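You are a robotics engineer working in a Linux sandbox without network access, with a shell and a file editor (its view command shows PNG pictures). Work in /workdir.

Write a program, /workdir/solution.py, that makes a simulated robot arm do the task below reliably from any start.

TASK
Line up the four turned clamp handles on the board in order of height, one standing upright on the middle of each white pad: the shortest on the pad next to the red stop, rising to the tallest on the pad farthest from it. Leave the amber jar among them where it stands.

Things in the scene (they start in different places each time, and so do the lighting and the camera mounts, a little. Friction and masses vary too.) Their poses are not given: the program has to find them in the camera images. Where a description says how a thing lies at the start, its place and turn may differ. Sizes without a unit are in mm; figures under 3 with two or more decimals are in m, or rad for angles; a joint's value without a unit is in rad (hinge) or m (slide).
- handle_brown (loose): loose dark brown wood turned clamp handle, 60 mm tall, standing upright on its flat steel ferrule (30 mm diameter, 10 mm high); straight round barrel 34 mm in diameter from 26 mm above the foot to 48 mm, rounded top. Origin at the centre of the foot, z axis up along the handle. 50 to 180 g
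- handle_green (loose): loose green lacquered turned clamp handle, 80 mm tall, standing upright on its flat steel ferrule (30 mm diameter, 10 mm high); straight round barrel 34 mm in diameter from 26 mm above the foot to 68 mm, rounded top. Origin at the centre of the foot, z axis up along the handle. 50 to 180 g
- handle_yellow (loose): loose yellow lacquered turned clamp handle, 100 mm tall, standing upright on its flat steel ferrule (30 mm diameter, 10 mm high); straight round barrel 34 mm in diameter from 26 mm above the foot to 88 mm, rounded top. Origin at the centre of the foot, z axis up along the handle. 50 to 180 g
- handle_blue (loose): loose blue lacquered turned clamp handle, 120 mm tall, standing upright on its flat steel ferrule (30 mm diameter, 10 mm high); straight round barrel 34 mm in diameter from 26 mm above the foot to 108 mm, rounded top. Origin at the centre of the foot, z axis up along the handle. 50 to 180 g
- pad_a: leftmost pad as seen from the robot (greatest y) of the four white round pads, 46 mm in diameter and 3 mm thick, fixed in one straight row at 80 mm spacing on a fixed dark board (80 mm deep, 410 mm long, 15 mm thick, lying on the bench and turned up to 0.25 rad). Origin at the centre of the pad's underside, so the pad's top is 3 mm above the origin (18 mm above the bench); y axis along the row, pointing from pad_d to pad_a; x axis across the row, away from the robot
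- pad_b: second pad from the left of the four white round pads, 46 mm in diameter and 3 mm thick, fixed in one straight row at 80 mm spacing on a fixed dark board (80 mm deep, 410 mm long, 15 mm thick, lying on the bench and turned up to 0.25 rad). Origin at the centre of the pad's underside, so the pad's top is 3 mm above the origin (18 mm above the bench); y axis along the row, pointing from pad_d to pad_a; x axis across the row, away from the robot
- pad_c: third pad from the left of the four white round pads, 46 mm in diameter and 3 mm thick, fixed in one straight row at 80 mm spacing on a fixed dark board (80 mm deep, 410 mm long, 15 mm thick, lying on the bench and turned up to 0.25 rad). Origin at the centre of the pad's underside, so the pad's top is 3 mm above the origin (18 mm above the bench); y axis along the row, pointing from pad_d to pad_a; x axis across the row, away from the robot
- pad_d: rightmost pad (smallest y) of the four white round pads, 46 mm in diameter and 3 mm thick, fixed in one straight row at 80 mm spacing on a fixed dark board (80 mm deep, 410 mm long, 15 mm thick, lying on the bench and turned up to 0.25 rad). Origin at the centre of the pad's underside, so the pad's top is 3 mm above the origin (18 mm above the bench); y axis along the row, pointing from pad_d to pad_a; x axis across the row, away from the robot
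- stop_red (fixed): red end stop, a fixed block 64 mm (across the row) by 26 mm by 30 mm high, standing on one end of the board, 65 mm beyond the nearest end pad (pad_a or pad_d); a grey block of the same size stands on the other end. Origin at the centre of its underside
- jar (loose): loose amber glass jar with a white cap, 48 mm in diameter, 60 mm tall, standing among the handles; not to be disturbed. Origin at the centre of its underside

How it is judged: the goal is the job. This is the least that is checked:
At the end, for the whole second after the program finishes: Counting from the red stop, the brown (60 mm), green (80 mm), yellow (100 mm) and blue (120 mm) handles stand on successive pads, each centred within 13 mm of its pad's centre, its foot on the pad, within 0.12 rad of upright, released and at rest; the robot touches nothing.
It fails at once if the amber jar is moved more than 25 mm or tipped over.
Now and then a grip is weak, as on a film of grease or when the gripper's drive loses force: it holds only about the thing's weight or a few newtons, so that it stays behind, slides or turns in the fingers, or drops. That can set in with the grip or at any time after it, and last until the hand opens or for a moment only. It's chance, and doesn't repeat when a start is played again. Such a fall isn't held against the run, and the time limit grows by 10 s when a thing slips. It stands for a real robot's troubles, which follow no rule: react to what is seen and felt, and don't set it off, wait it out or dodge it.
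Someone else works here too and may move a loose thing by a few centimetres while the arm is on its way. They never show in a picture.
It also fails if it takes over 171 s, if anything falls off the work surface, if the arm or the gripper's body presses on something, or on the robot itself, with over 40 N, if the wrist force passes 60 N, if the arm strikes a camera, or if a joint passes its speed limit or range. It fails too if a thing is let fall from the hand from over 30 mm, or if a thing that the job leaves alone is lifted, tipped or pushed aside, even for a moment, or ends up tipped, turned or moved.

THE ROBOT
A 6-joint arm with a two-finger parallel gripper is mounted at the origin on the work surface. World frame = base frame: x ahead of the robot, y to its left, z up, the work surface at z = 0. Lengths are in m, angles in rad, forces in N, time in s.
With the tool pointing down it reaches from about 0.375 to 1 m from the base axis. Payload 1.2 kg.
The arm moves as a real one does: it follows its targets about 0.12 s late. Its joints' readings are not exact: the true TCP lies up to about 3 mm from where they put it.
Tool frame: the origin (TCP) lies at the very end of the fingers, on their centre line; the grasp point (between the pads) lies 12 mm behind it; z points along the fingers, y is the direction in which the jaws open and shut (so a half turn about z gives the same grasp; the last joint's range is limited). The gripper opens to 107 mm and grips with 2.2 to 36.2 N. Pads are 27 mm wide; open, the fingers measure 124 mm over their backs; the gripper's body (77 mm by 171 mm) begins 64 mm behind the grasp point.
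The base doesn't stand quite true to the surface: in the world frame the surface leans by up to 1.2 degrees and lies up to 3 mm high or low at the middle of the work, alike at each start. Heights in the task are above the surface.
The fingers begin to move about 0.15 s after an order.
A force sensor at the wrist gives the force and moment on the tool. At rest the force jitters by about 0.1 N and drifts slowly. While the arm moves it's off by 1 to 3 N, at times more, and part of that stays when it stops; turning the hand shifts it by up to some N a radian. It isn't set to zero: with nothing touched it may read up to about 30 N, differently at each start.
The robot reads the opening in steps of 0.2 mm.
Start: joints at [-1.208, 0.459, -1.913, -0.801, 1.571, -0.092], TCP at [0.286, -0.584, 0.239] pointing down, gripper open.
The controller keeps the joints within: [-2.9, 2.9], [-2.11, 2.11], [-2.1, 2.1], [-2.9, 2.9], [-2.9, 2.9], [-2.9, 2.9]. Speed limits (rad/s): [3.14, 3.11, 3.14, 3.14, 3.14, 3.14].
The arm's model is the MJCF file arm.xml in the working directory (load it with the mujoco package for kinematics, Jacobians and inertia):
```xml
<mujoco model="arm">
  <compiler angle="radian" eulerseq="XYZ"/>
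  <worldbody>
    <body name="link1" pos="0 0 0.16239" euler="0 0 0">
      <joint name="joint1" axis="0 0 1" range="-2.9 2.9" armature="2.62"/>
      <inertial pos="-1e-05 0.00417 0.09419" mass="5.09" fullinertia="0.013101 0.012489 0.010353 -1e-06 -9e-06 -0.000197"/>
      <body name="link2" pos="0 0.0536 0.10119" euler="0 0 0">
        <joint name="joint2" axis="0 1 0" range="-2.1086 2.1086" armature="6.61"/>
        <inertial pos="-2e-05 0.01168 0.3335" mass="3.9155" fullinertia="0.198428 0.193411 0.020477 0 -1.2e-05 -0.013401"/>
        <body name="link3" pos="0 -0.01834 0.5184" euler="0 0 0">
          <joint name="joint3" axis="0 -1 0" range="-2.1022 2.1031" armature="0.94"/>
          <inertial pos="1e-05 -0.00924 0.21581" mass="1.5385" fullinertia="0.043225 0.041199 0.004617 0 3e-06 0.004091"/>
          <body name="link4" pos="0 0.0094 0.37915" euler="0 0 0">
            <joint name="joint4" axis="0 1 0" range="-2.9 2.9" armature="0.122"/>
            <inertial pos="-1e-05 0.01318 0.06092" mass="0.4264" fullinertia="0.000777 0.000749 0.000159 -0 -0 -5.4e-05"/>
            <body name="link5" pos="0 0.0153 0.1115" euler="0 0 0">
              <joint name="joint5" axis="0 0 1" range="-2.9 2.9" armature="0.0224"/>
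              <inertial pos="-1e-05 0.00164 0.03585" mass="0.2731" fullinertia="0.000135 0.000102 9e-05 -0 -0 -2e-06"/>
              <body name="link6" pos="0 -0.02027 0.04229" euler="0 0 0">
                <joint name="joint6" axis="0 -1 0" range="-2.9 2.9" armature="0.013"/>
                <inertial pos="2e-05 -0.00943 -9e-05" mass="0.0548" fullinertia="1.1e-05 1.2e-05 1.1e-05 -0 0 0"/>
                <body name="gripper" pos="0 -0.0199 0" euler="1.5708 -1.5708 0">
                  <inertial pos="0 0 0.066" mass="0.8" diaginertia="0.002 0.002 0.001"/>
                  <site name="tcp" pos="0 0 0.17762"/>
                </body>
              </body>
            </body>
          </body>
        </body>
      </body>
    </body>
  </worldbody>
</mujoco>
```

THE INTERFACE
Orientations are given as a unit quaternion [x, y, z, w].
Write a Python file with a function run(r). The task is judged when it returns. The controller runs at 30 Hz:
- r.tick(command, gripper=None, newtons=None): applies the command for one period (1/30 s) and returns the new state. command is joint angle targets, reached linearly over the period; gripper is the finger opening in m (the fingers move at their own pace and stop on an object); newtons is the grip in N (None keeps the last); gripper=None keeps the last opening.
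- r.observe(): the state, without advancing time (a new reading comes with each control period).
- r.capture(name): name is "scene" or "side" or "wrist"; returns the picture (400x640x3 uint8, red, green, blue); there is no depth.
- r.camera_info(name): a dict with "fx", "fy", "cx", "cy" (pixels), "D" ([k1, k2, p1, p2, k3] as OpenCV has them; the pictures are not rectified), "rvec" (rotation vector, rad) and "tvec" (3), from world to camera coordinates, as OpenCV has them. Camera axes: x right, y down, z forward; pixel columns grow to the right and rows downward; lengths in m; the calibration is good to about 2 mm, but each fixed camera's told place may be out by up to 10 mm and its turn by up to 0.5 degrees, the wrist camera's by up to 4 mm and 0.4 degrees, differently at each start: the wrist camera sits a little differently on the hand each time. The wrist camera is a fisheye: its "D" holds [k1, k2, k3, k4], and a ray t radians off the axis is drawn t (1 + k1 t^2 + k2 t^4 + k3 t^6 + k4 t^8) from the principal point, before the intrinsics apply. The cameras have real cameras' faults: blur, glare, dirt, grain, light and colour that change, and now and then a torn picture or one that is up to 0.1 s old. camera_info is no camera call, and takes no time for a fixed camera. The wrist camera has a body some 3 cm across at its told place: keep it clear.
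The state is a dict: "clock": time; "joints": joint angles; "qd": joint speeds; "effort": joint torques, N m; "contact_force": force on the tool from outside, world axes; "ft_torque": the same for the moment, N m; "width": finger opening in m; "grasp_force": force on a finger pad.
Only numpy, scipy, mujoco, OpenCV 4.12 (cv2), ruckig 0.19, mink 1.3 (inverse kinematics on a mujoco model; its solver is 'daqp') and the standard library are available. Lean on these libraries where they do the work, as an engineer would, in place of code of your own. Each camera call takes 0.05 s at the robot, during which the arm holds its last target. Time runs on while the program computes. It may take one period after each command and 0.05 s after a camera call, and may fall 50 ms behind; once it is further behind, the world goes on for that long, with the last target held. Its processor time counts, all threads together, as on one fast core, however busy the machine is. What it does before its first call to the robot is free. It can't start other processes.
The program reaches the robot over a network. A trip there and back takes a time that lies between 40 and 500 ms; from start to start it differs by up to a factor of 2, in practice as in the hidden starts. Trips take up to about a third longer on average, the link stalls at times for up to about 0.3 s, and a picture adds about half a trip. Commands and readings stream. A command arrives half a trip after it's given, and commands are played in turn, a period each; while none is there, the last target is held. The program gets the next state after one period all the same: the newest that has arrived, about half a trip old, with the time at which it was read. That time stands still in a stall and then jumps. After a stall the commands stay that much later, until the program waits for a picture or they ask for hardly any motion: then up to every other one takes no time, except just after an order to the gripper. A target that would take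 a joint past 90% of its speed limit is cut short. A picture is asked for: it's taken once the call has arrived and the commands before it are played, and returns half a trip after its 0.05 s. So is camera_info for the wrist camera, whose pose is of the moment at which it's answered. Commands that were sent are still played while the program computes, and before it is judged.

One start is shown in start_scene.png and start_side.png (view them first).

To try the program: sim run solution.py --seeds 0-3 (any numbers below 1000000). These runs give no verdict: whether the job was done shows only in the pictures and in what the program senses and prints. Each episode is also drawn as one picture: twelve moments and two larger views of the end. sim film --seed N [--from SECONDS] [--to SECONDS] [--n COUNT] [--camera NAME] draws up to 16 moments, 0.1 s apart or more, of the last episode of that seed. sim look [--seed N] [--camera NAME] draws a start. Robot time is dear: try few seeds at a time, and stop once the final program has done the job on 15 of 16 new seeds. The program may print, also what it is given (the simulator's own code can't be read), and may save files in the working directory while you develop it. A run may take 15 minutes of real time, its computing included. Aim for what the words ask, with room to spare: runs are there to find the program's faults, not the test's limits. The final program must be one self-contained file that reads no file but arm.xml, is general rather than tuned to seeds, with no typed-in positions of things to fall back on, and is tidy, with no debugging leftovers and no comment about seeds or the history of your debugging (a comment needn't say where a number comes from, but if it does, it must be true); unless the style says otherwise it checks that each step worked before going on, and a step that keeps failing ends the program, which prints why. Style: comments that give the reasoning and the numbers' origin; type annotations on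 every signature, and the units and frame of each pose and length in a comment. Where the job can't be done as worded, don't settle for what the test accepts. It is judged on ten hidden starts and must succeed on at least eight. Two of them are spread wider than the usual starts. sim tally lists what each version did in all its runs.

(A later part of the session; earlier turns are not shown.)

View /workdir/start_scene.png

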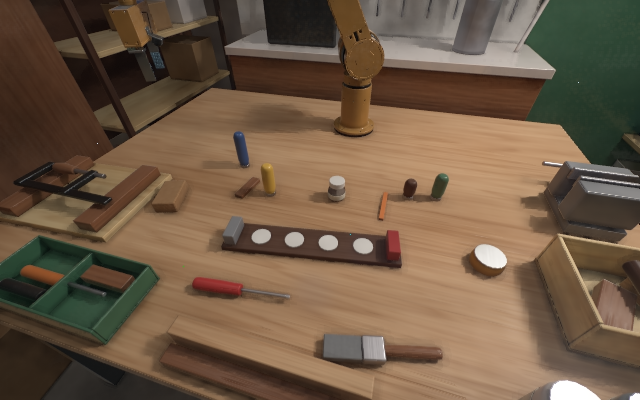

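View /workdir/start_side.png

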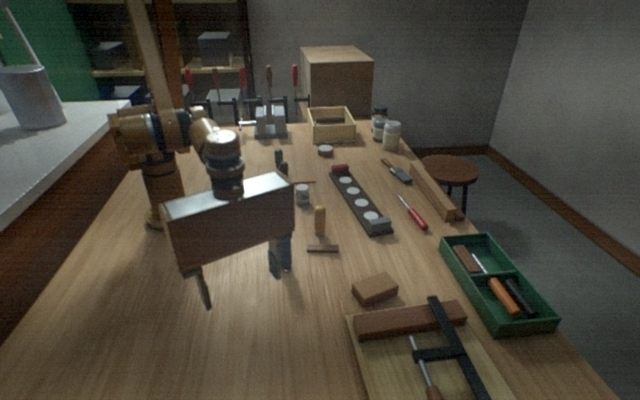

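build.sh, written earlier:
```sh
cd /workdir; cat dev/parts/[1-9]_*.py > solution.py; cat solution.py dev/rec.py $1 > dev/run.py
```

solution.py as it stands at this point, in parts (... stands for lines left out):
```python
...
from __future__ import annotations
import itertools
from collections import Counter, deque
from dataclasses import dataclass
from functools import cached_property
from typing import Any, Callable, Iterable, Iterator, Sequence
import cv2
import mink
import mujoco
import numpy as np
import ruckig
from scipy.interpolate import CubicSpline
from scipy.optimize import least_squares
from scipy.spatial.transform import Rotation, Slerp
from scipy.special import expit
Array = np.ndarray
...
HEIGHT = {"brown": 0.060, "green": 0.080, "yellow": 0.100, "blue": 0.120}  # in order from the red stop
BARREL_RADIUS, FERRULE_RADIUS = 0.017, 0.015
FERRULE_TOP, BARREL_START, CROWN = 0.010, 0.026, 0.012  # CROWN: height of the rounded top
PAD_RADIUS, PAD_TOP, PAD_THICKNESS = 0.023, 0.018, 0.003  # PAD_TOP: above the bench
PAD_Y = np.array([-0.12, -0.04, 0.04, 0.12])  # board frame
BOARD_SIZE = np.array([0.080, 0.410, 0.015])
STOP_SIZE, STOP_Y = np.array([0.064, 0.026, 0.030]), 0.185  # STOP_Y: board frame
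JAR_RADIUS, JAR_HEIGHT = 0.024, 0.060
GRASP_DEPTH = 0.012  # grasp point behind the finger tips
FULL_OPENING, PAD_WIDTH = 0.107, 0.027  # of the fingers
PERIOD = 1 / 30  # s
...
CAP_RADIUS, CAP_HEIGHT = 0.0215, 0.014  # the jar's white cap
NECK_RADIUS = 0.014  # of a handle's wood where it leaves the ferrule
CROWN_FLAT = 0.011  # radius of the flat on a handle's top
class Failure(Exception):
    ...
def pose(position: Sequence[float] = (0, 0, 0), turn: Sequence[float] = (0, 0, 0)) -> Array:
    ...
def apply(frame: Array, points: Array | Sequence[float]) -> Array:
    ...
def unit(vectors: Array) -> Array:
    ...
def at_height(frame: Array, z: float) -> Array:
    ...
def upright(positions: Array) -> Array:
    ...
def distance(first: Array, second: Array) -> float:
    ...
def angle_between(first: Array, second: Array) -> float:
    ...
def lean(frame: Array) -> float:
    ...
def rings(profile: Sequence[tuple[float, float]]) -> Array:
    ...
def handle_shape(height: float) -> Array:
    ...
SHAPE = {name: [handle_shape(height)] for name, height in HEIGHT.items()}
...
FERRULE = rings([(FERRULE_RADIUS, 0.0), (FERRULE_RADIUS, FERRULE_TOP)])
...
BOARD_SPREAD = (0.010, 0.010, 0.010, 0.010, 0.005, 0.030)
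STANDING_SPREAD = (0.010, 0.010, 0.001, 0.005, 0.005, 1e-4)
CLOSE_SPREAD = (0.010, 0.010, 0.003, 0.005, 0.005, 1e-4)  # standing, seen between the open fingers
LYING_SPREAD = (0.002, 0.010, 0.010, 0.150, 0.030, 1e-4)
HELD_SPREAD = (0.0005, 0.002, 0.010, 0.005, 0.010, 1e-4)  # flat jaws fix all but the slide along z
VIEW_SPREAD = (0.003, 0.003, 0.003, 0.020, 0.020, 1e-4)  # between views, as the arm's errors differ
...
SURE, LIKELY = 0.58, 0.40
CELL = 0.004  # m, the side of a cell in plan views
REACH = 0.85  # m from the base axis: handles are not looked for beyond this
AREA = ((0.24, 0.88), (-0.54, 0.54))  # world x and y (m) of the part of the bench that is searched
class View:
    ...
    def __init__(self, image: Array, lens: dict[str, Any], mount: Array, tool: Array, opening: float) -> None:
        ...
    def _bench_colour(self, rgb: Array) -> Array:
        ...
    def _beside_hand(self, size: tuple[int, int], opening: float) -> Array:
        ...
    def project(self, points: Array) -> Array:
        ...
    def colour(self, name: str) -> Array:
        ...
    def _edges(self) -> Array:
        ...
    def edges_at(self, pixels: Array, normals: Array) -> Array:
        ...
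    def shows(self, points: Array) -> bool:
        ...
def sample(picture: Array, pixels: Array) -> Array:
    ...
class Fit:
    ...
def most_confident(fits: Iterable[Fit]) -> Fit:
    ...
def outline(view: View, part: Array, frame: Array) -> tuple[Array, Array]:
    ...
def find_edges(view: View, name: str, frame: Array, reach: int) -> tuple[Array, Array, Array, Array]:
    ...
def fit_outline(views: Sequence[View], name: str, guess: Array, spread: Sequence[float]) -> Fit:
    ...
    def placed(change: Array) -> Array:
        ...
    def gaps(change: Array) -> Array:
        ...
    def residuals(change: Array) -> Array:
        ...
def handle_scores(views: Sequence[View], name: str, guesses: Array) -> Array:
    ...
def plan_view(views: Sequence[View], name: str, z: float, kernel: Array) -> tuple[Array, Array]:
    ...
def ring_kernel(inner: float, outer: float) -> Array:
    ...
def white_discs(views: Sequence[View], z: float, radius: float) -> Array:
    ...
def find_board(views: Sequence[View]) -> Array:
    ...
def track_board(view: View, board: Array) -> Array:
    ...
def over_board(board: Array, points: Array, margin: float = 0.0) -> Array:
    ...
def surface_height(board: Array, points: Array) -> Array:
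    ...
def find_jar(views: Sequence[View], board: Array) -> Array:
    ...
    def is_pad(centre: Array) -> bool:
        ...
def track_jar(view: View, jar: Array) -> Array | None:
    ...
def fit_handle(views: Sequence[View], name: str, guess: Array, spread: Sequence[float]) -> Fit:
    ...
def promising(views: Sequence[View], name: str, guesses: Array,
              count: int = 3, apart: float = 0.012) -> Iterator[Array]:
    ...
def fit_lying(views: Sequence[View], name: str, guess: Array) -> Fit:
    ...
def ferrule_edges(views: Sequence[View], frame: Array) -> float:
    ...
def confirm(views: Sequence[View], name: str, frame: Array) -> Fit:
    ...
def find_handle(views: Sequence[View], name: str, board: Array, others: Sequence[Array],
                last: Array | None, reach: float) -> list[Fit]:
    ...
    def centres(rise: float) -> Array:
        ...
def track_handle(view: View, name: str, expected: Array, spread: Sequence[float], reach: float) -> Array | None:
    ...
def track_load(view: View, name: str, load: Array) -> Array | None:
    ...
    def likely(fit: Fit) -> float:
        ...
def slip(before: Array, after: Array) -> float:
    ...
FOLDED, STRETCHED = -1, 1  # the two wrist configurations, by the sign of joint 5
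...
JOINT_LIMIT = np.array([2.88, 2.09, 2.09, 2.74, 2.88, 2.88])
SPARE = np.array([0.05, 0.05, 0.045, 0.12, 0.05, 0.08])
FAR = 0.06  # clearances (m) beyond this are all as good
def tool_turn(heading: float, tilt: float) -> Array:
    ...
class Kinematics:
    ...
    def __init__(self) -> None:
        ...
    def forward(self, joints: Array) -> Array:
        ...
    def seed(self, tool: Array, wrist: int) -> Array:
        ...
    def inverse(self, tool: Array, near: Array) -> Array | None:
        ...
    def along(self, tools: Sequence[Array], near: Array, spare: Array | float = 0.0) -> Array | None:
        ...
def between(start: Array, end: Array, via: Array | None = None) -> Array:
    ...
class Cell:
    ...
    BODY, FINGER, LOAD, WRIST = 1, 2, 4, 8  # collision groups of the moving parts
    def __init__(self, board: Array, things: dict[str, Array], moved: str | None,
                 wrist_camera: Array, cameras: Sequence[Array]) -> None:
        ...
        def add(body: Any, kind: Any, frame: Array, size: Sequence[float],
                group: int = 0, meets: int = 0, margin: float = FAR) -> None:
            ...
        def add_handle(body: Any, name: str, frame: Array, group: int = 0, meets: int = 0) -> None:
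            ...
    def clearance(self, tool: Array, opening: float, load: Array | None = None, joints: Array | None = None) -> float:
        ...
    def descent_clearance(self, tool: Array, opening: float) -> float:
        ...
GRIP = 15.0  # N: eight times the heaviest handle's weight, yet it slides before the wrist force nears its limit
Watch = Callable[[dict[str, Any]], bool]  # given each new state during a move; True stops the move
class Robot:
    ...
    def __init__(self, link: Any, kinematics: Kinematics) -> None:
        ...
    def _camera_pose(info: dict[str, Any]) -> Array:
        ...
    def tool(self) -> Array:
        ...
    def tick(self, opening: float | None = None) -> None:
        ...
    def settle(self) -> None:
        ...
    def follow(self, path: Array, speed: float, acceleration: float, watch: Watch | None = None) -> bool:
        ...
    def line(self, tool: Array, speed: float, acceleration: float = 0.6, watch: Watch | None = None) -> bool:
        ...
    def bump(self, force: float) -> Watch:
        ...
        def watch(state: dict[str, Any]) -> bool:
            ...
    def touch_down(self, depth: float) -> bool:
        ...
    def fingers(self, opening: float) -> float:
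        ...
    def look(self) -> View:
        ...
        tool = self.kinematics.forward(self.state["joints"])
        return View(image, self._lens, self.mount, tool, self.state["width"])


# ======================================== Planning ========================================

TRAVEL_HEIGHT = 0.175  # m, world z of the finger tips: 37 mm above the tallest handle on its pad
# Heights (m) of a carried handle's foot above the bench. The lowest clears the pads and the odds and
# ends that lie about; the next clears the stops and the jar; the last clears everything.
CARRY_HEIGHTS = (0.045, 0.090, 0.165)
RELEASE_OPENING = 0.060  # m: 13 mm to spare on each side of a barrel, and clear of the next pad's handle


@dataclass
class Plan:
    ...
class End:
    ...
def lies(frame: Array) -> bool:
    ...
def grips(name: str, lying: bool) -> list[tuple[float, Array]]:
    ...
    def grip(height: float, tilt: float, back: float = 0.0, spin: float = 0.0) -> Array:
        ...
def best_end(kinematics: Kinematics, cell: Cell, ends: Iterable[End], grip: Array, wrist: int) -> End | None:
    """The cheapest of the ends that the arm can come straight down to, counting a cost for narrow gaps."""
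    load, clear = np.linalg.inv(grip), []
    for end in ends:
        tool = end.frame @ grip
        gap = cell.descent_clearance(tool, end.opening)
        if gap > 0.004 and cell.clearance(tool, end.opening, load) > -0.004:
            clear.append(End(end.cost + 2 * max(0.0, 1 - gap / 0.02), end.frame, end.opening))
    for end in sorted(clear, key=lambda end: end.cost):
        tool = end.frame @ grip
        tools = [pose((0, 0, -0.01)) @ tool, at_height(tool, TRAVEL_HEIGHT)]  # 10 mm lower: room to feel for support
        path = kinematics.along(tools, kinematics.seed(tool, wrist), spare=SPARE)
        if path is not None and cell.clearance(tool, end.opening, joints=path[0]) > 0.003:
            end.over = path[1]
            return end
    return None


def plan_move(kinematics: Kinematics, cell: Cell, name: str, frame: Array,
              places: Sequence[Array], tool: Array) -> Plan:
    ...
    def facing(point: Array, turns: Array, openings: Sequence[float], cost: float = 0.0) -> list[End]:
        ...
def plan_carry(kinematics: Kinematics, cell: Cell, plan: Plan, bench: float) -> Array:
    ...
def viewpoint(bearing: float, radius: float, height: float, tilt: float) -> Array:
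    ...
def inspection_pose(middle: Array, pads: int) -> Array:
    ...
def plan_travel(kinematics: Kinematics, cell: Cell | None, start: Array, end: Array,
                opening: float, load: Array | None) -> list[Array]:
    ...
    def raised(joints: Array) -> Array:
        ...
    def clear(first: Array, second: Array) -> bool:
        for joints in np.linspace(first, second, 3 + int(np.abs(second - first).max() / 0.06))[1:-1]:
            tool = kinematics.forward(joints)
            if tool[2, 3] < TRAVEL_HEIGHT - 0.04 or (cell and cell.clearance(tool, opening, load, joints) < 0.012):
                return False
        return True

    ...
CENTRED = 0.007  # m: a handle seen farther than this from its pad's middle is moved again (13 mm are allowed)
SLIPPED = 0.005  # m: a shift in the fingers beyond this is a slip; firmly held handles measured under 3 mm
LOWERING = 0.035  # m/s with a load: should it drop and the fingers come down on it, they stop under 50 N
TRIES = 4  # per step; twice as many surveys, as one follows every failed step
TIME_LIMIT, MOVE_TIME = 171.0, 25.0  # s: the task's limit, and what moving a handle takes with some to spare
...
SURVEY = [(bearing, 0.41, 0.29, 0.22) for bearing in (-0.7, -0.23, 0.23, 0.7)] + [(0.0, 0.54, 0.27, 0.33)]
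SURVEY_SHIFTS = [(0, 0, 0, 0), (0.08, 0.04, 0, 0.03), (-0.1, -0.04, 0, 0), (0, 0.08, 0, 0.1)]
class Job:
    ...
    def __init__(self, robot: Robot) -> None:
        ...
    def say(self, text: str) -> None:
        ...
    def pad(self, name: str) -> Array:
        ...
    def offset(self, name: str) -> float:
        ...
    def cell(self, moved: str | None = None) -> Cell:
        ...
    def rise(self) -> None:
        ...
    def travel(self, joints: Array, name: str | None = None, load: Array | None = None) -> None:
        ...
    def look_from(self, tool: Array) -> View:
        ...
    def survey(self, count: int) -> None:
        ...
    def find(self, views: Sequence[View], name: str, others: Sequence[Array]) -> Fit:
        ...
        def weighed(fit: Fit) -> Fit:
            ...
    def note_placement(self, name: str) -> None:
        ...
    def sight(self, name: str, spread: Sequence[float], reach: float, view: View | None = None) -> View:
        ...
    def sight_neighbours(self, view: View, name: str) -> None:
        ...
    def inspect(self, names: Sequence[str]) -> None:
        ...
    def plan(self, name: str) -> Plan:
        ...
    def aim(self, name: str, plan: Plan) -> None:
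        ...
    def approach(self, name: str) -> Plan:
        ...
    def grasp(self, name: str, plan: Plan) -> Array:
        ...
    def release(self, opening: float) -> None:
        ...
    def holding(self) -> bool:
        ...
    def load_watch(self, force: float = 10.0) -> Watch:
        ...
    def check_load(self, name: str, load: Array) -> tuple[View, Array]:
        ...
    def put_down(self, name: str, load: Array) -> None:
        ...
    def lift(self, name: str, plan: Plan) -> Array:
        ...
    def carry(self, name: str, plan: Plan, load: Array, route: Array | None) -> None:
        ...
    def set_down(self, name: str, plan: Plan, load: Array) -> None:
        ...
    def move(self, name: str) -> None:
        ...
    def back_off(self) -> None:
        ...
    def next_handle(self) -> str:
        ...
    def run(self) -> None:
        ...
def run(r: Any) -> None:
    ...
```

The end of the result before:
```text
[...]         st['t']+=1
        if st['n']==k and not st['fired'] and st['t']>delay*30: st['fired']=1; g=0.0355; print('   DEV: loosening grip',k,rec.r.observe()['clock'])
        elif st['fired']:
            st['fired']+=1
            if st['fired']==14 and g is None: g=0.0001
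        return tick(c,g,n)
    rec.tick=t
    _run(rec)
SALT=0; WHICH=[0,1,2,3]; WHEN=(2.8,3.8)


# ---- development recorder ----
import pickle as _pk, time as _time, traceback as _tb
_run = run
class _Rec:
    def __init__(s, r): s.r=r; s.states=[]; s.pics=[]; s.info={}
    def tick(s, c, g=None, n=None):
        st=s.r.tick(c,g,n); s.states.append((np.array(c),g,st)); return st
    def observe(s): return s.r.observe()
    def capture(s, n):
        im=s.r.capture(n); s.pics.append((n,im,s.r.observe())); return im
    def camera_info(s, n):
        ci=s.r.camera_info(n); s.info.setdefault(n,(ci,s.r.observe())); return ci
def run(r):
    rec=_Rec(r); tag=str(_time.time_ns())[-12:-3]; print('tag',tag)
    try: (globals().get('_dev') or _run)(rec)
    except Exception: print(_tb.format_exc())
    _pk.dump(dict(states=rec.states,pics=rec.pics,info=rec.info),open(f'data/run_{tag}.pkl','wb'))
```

```bash
cd /workdir && sed -n 262,302p dev/parts/4_job.py; cat dev/stress2.py
```

```text
            self.say(f"{name} {'lies' if lies(fit.pose) else 'stands'} at {fit.pose[:3, 3].round(3)} m"
                     f" (confidence {fit.confidence:.2f})")

    def find(self, views: Sequence[View], name: str, others: Sequence[Array]) -> Fit:
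        """The best match for a handle: where it was, else near there, else anywhere. others: poses it can't have."""
        def weighed(fit: Fit) -> Fit:
            """Matches count for less where a closer look found nothing, and far from where the handle was."""
            misses = sum(distance(fit.pose, miss) < 0.03 for miss in self.missed[name])
            away = 0.0 if last is None else np.clip(distance(fit.pose, last) - 0.15, 0, 0.3)
            return Fit(fit.pose, fit.confidence * 0.8 ** misses - 0.4 * away)

        last, fits = self.things.get(name), []
        if last is not None and not lies(last):
            last = at_height(last, float(surface_height(self.board, last[:3, 3])))
            fits.append(weighed(confirm(views, name, fit_outline(views, name, last, STANDING_SPREAD).pose)))
        for reach in (np.inf,) if last is None else (0.2, np.inf):
            if most_confident(fits).confidence < 0.68:
                fits += map(weighed, find_handle(views, name, self.board, others, last, reach))
        return most_confident(fits)

    def note_placement(self, name: str) -> None:
        """Note whether the handle stands centred on its pad. Both must have been measured in the same pictures."""
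        if self.offset(name) < CENTRED:
            self.done.add(name)
        else:
            self.done.discard(name)

    def sight(self, name: str, spread: Sequence[float], reach: float, view: View | None = None) -> View:
        """Update a handle's pose from a picture taken here; a second one makes up for a torn or spoilt first."""
        for _ in range(2):
            view = view or self.robot.look()
            frame = track_handle(view, name, self.things[name], spread, reach)
            if frame is not None:
                self.things[name] = frame
                return view
            view = None
        if self.offset(name) > CENTRED:
            self.missed[name].append(self.things[name])
        raise Failure(f"the {name} handle is not where it was last seen")

    def sight_neighbours(self, view: View, name: str) -> None:
exec(open('dev/lib.py').read())
from collections import Counter
rng=np.random.default_rng(int(sys.argv[1])); cam=np.array([.0847,.0176,-.1575]); cams=[np.array([1.03,.13,.53]),np.array([.33,-.95,.64])]; C=Counter(); TT=[]
for it in range(int(sys.argv[2])):
    B=pose((rng.uniform(.56,.68),rng.uniform(-.12,.12),.018),(0,0,rng.uniform(-.25,.25)+np.pi*rng.integers(2))); th={}
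    for n in ['jar',*HEIGHT]:
        while True:
            p=np.array([rng.uniform(.3,.55),rng.uniform(-.4,.4),0]) if n!='jar' else np.array([rng.uniform(.38,.5),rng.uniform(-.12,.05),0])
            if (n=='jar' or np.hypot(*p[:2])>.42) and not over_board(B,p,.035) and p[0]<B[0,3] and all(np.linalg.norm(p-t[:3,3])>.07 for t in th.values()): break
        th[n]=pose(p)
    pad=lambda n: apply(B,(0,PAD_Y[list(HEIGHT).index(n)],0)); order=list(reversed(HEIGHT)); k=rng.integers(4); vac=[th[n][:3,3].copy() for n in order[:k+1]]
    for n in order[:k]: th[n]=pose(pad(n))
    n=order[k]; H=HEIGHT[n]
    while True:
        c=vac[-1]+(pad(n)-vac[-1])*rng.uniform(0,1.1)+rng.normal(0,.05,3); c[2]=.017
        T=pose(c,(0,0,rng.uniform(-3.14,3.14)))@pose(turn=(0,np.pi/2,0))@pose((0,0,-H/2)); pts=apply(T,[(0,0,z) for z in np.linspace(.012,H-.012,6)])
        if not over_board(B,pts,.017).any() and all(np.linalg.norm((pts-t[:3,3])[:,:2],axis=1).min()>.042 for m,t in th.items() if m!=n): break
    th[n]=T; q=K.inverse(pose((.54,0,.27))@tool_turn(0,.33),np.array([0,.7,-1.6,2.2,-1.57,0])); cell=Cell(B,th,n,cam,cams); t=time.process_time()
    try:
        P=plan_move(K,cell,n,T,[pad(n)]+([] if over_board(B,c,.027) else [c*(1,1,0)])+vac,K.forward(q)); TT.append(time.process_time()-t)
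        plan_travel(K,Cell(B,th,None,cam,cams),q,P.over_pick,.06,None); s=plan_travel(K,cell,P.over_pick,P.over_place,.034,np.linalg.inv(P.grip))
        th[n]=P.place; plan_travel(K,Cell(B,th,None,cam,cams),P.over_place,q,.06,None)
        C['ok']+=1; C['pad']+=bool(over_board(B,P.place[:3,3])); C['stretched']+=int(P.over_pick[4]>0); C['stops%d'%len(s)]+=1; C['open%.3f'%P.opening]+=1
    except Failure as e:
        C[str(e)[:16]]+=1; print(e,'r',round(np.hypot(*c[:2]),2),'foot dir',round((np.arctan2(-T[1,2],-T[0,2])-np.arctan2(c[1],c[0])+np.pi)%(2*np.pi)-np.pi,2),'near',sorted(round(np.linalg.norm((c-t[:3,3])[:2]),3) for m,t in th.items() if m!=n)[:2],'board',round(abs(apply(np.linalg.inv(B),c)[0])-.04,3),round(time.process_time()-t,1))
print(C,np.percentile(TT,[50,95,100]))
```

```bash
cd /workdir && python - <<'E'
p='dev/parts/4_job.py'; s=open(p).read()
old="""        if path is not None and cell.clearance(tool, end.opening, joints=path[0]) > 0.003:
"""
new="""        if path is not None and cell.clearance(tool, end.opening, joints=path[0]) > 0.003 \\
                and cell.clearance(tools[1], end.opening, joints=path[1]) > TRAVEL_GAP:
"""
assert old in s; s=s.replace(old,new)
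old="""            if tool[2, 3] < TRAVEL_HEIGHT - 0.04 or (cell and cell.clearance(tool, opening, load, joints) < 0.012):
"""
new="""            if tool[2, 3] < TRAVEL_HEIGHT - 0.04 or (cell and cell.clearance(tool, opening, load, joints) < TRAVEL_GAP):
"""
assert old in s; s=s.replace(old,new)
old="""# Heights (m) of a carried"""
new="""TRAVEL_GAP = 0.012  # m, least clearance on fast moves; three times the arm's and the wrist camera's stated errors
# Heights (m) of a carried"""
new="""TRAVEL_GAP = 0.012  # m, least clearance on fast moves: four times the arm's stated error
# Heights (m) of a carried"""
s=s.replace(old,new)
open(p,'w').write(s)
E
sh dev/build.sh; awk 'length>120' solution.py; python dev/stress2.py 5 70; python dev/stress.py 7 30
```

```text
there is no room for the hand to move the brown handle r 0.45 foot dir -3.0 near [np.float64(0.074), np.float64(0.114)] board 0.07 0.2
there is no room for the hand to move the yellow handle r 0.59 foot dir 1.62 near [np.float64(0.105), np.float64(0.142)] board 0.053 0.1
there is no room for the hand to move the blue handle r 0.46 foot dir -2.3 near [np.float64(0.092), np.float64(0.181)] board 0.098 0.1
there is no room for the hand to move the brown handle r 0.57 foot dir 2.25 near [np.float64(0.128), np.float64(0.173)] board 0.058 0.2
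there is no room for the hand to move the green handle r 0.43 foot dir -3.02 near [np.float64(0.145), np.float64(0.198)] board 0.141 0.3
there is no room for the hand to move the green handle r 0.64 foot dir 0.16 near [np.float64(0.268), np.float64(0.308)] board -0.017 0.1
there is no room for the hand to move the green handle r 0.62 foot dir -2.07 near [np.float64(0.077), np.float64(0.109)] board 0.037 0.1
there is no room for the hand to move the yellow handle r 0.53 foot dir 2.2 near [np.float64(0.095), np.float64(0.106)] board 0.037 0.1
there is no room for the hand to move the blue handle r 0.56 foot dir -1.3 near [np.float64(0.093), np.float64(0.121)] board 0.026 0.2
there is no room for the hand to move the yellow handle r 0.52 foot dir -1.68 near [np.float64(0.081), np.float64(0.144)] board 0.068 0.2
there is no room for the hand to move the brown handle r 0.41 foot dir 1.24 near [np.float64(0.08), np.float64(0.161)] board 0.12 0.3
there is no room for the hand to move the yellow handle r 0.38 foot dir 0.09 near [np.float64(0.264), np.float64(0.355)] board 0.219 0.4
Counter({'ok': 58, 'pad': 58, 'open0.052': 48, 'stops1': 32, 'stops2': 26, 'stretched': 14, 'there is no room': 12, 'open0.043': 10}) [0.1934 0.4394 0.6593]
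Counter({'stops1': 120, 'h0.045': 85, 'ok': 30, 'h0.090': 29, 'h0.165': 6}) [0.127  0.2062 0.3022] [-1.0961  0.501  -2.0606  1.5684 -2.0496 -1.4766] [ 0.924   1.108  -0.7909  2.6483 -1.1413  1.407 ]
```

```bash
cd /workdir && sh dev/build.sh && time sim run dev/run.py --seeds 23-24 2>&1 | tail -70
```

```text
seed 23: ran (87.1 s, 4.41 s of it while the program computed)
  peaks (forces smoothed over 0.04 s; joint_speed as a share of its limit): {'wrist_N': 13.08, 'joint_speed': 0.64}; upsets: ['handle_brown was moved 27 mm at 8.5 s']
  printed:
    tag 743775720
       9.1 s  blue stands at [0.448 0.237 0.001] m (confidence 0.70)
       9.1 s  yellow stands at [0.35  0.264 0.001] m (confidence 0.62)
       9.1 s  green stands at [ 0.334 -0.331  0.001] m (confidence 0.83)
       9.1 s  brown stands at [ 0.526 -0.041  0.   ] m (confidence 0.82)
      26.6 s  blue stands 2.1 mm from the middle of its pad
      47.2 s  yellow stands 0.6 mm from the middle of its pad
      64.7 s  green stands 2.7 mm from the middle of its pad
      66.2 s  things around brown are not as they were; planning anew
      84.1 s  brown stands 0.4 mm from the middle of its pad
      85.5 s  brown stands 1.2 mm from the middle of its pad
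      85.5 s  green stands 3.0 mm from the middle of its pad
      85.5 s  yellow stands 0.2 mm from the middle of its pad
      85.5 s  blue stands 2.8 mm from the middle of its pad
      85.5 s  finished: all four handles stand on their pads
seed 24: ran (74.55 s, 0.84 s of it while the program computed)
  peaks (forces smoothed over 0.04 s; joint_speed as a share of its limit): {'wrist_N': 1.6, 'joint_speed': 0.64}
  printed:
    tag 743774415
       9.9 s  the row of four pads was not found
      18.8 s  the jar was not found
      28.0 s  the row of four pads was not found
      37.1 s  the row of four pads was not found
      46.1 s  the row of four pads was not found
      55.1 s  the row of four pads was not found
      64.0 s  the row of four pads was not found
      73.0 s  the row of four pads was not found
      73.0 s  giving up: step 'survey' has not worked in 8 tries
seed 23 drawn, picture: /workdir/pics/film_28_23.png
seed 24 drawn, picture: /workdir/pics/film_28_24.png
2 run

real	1m43.804s
user	0m0.038s
sys	0m0.011s
```

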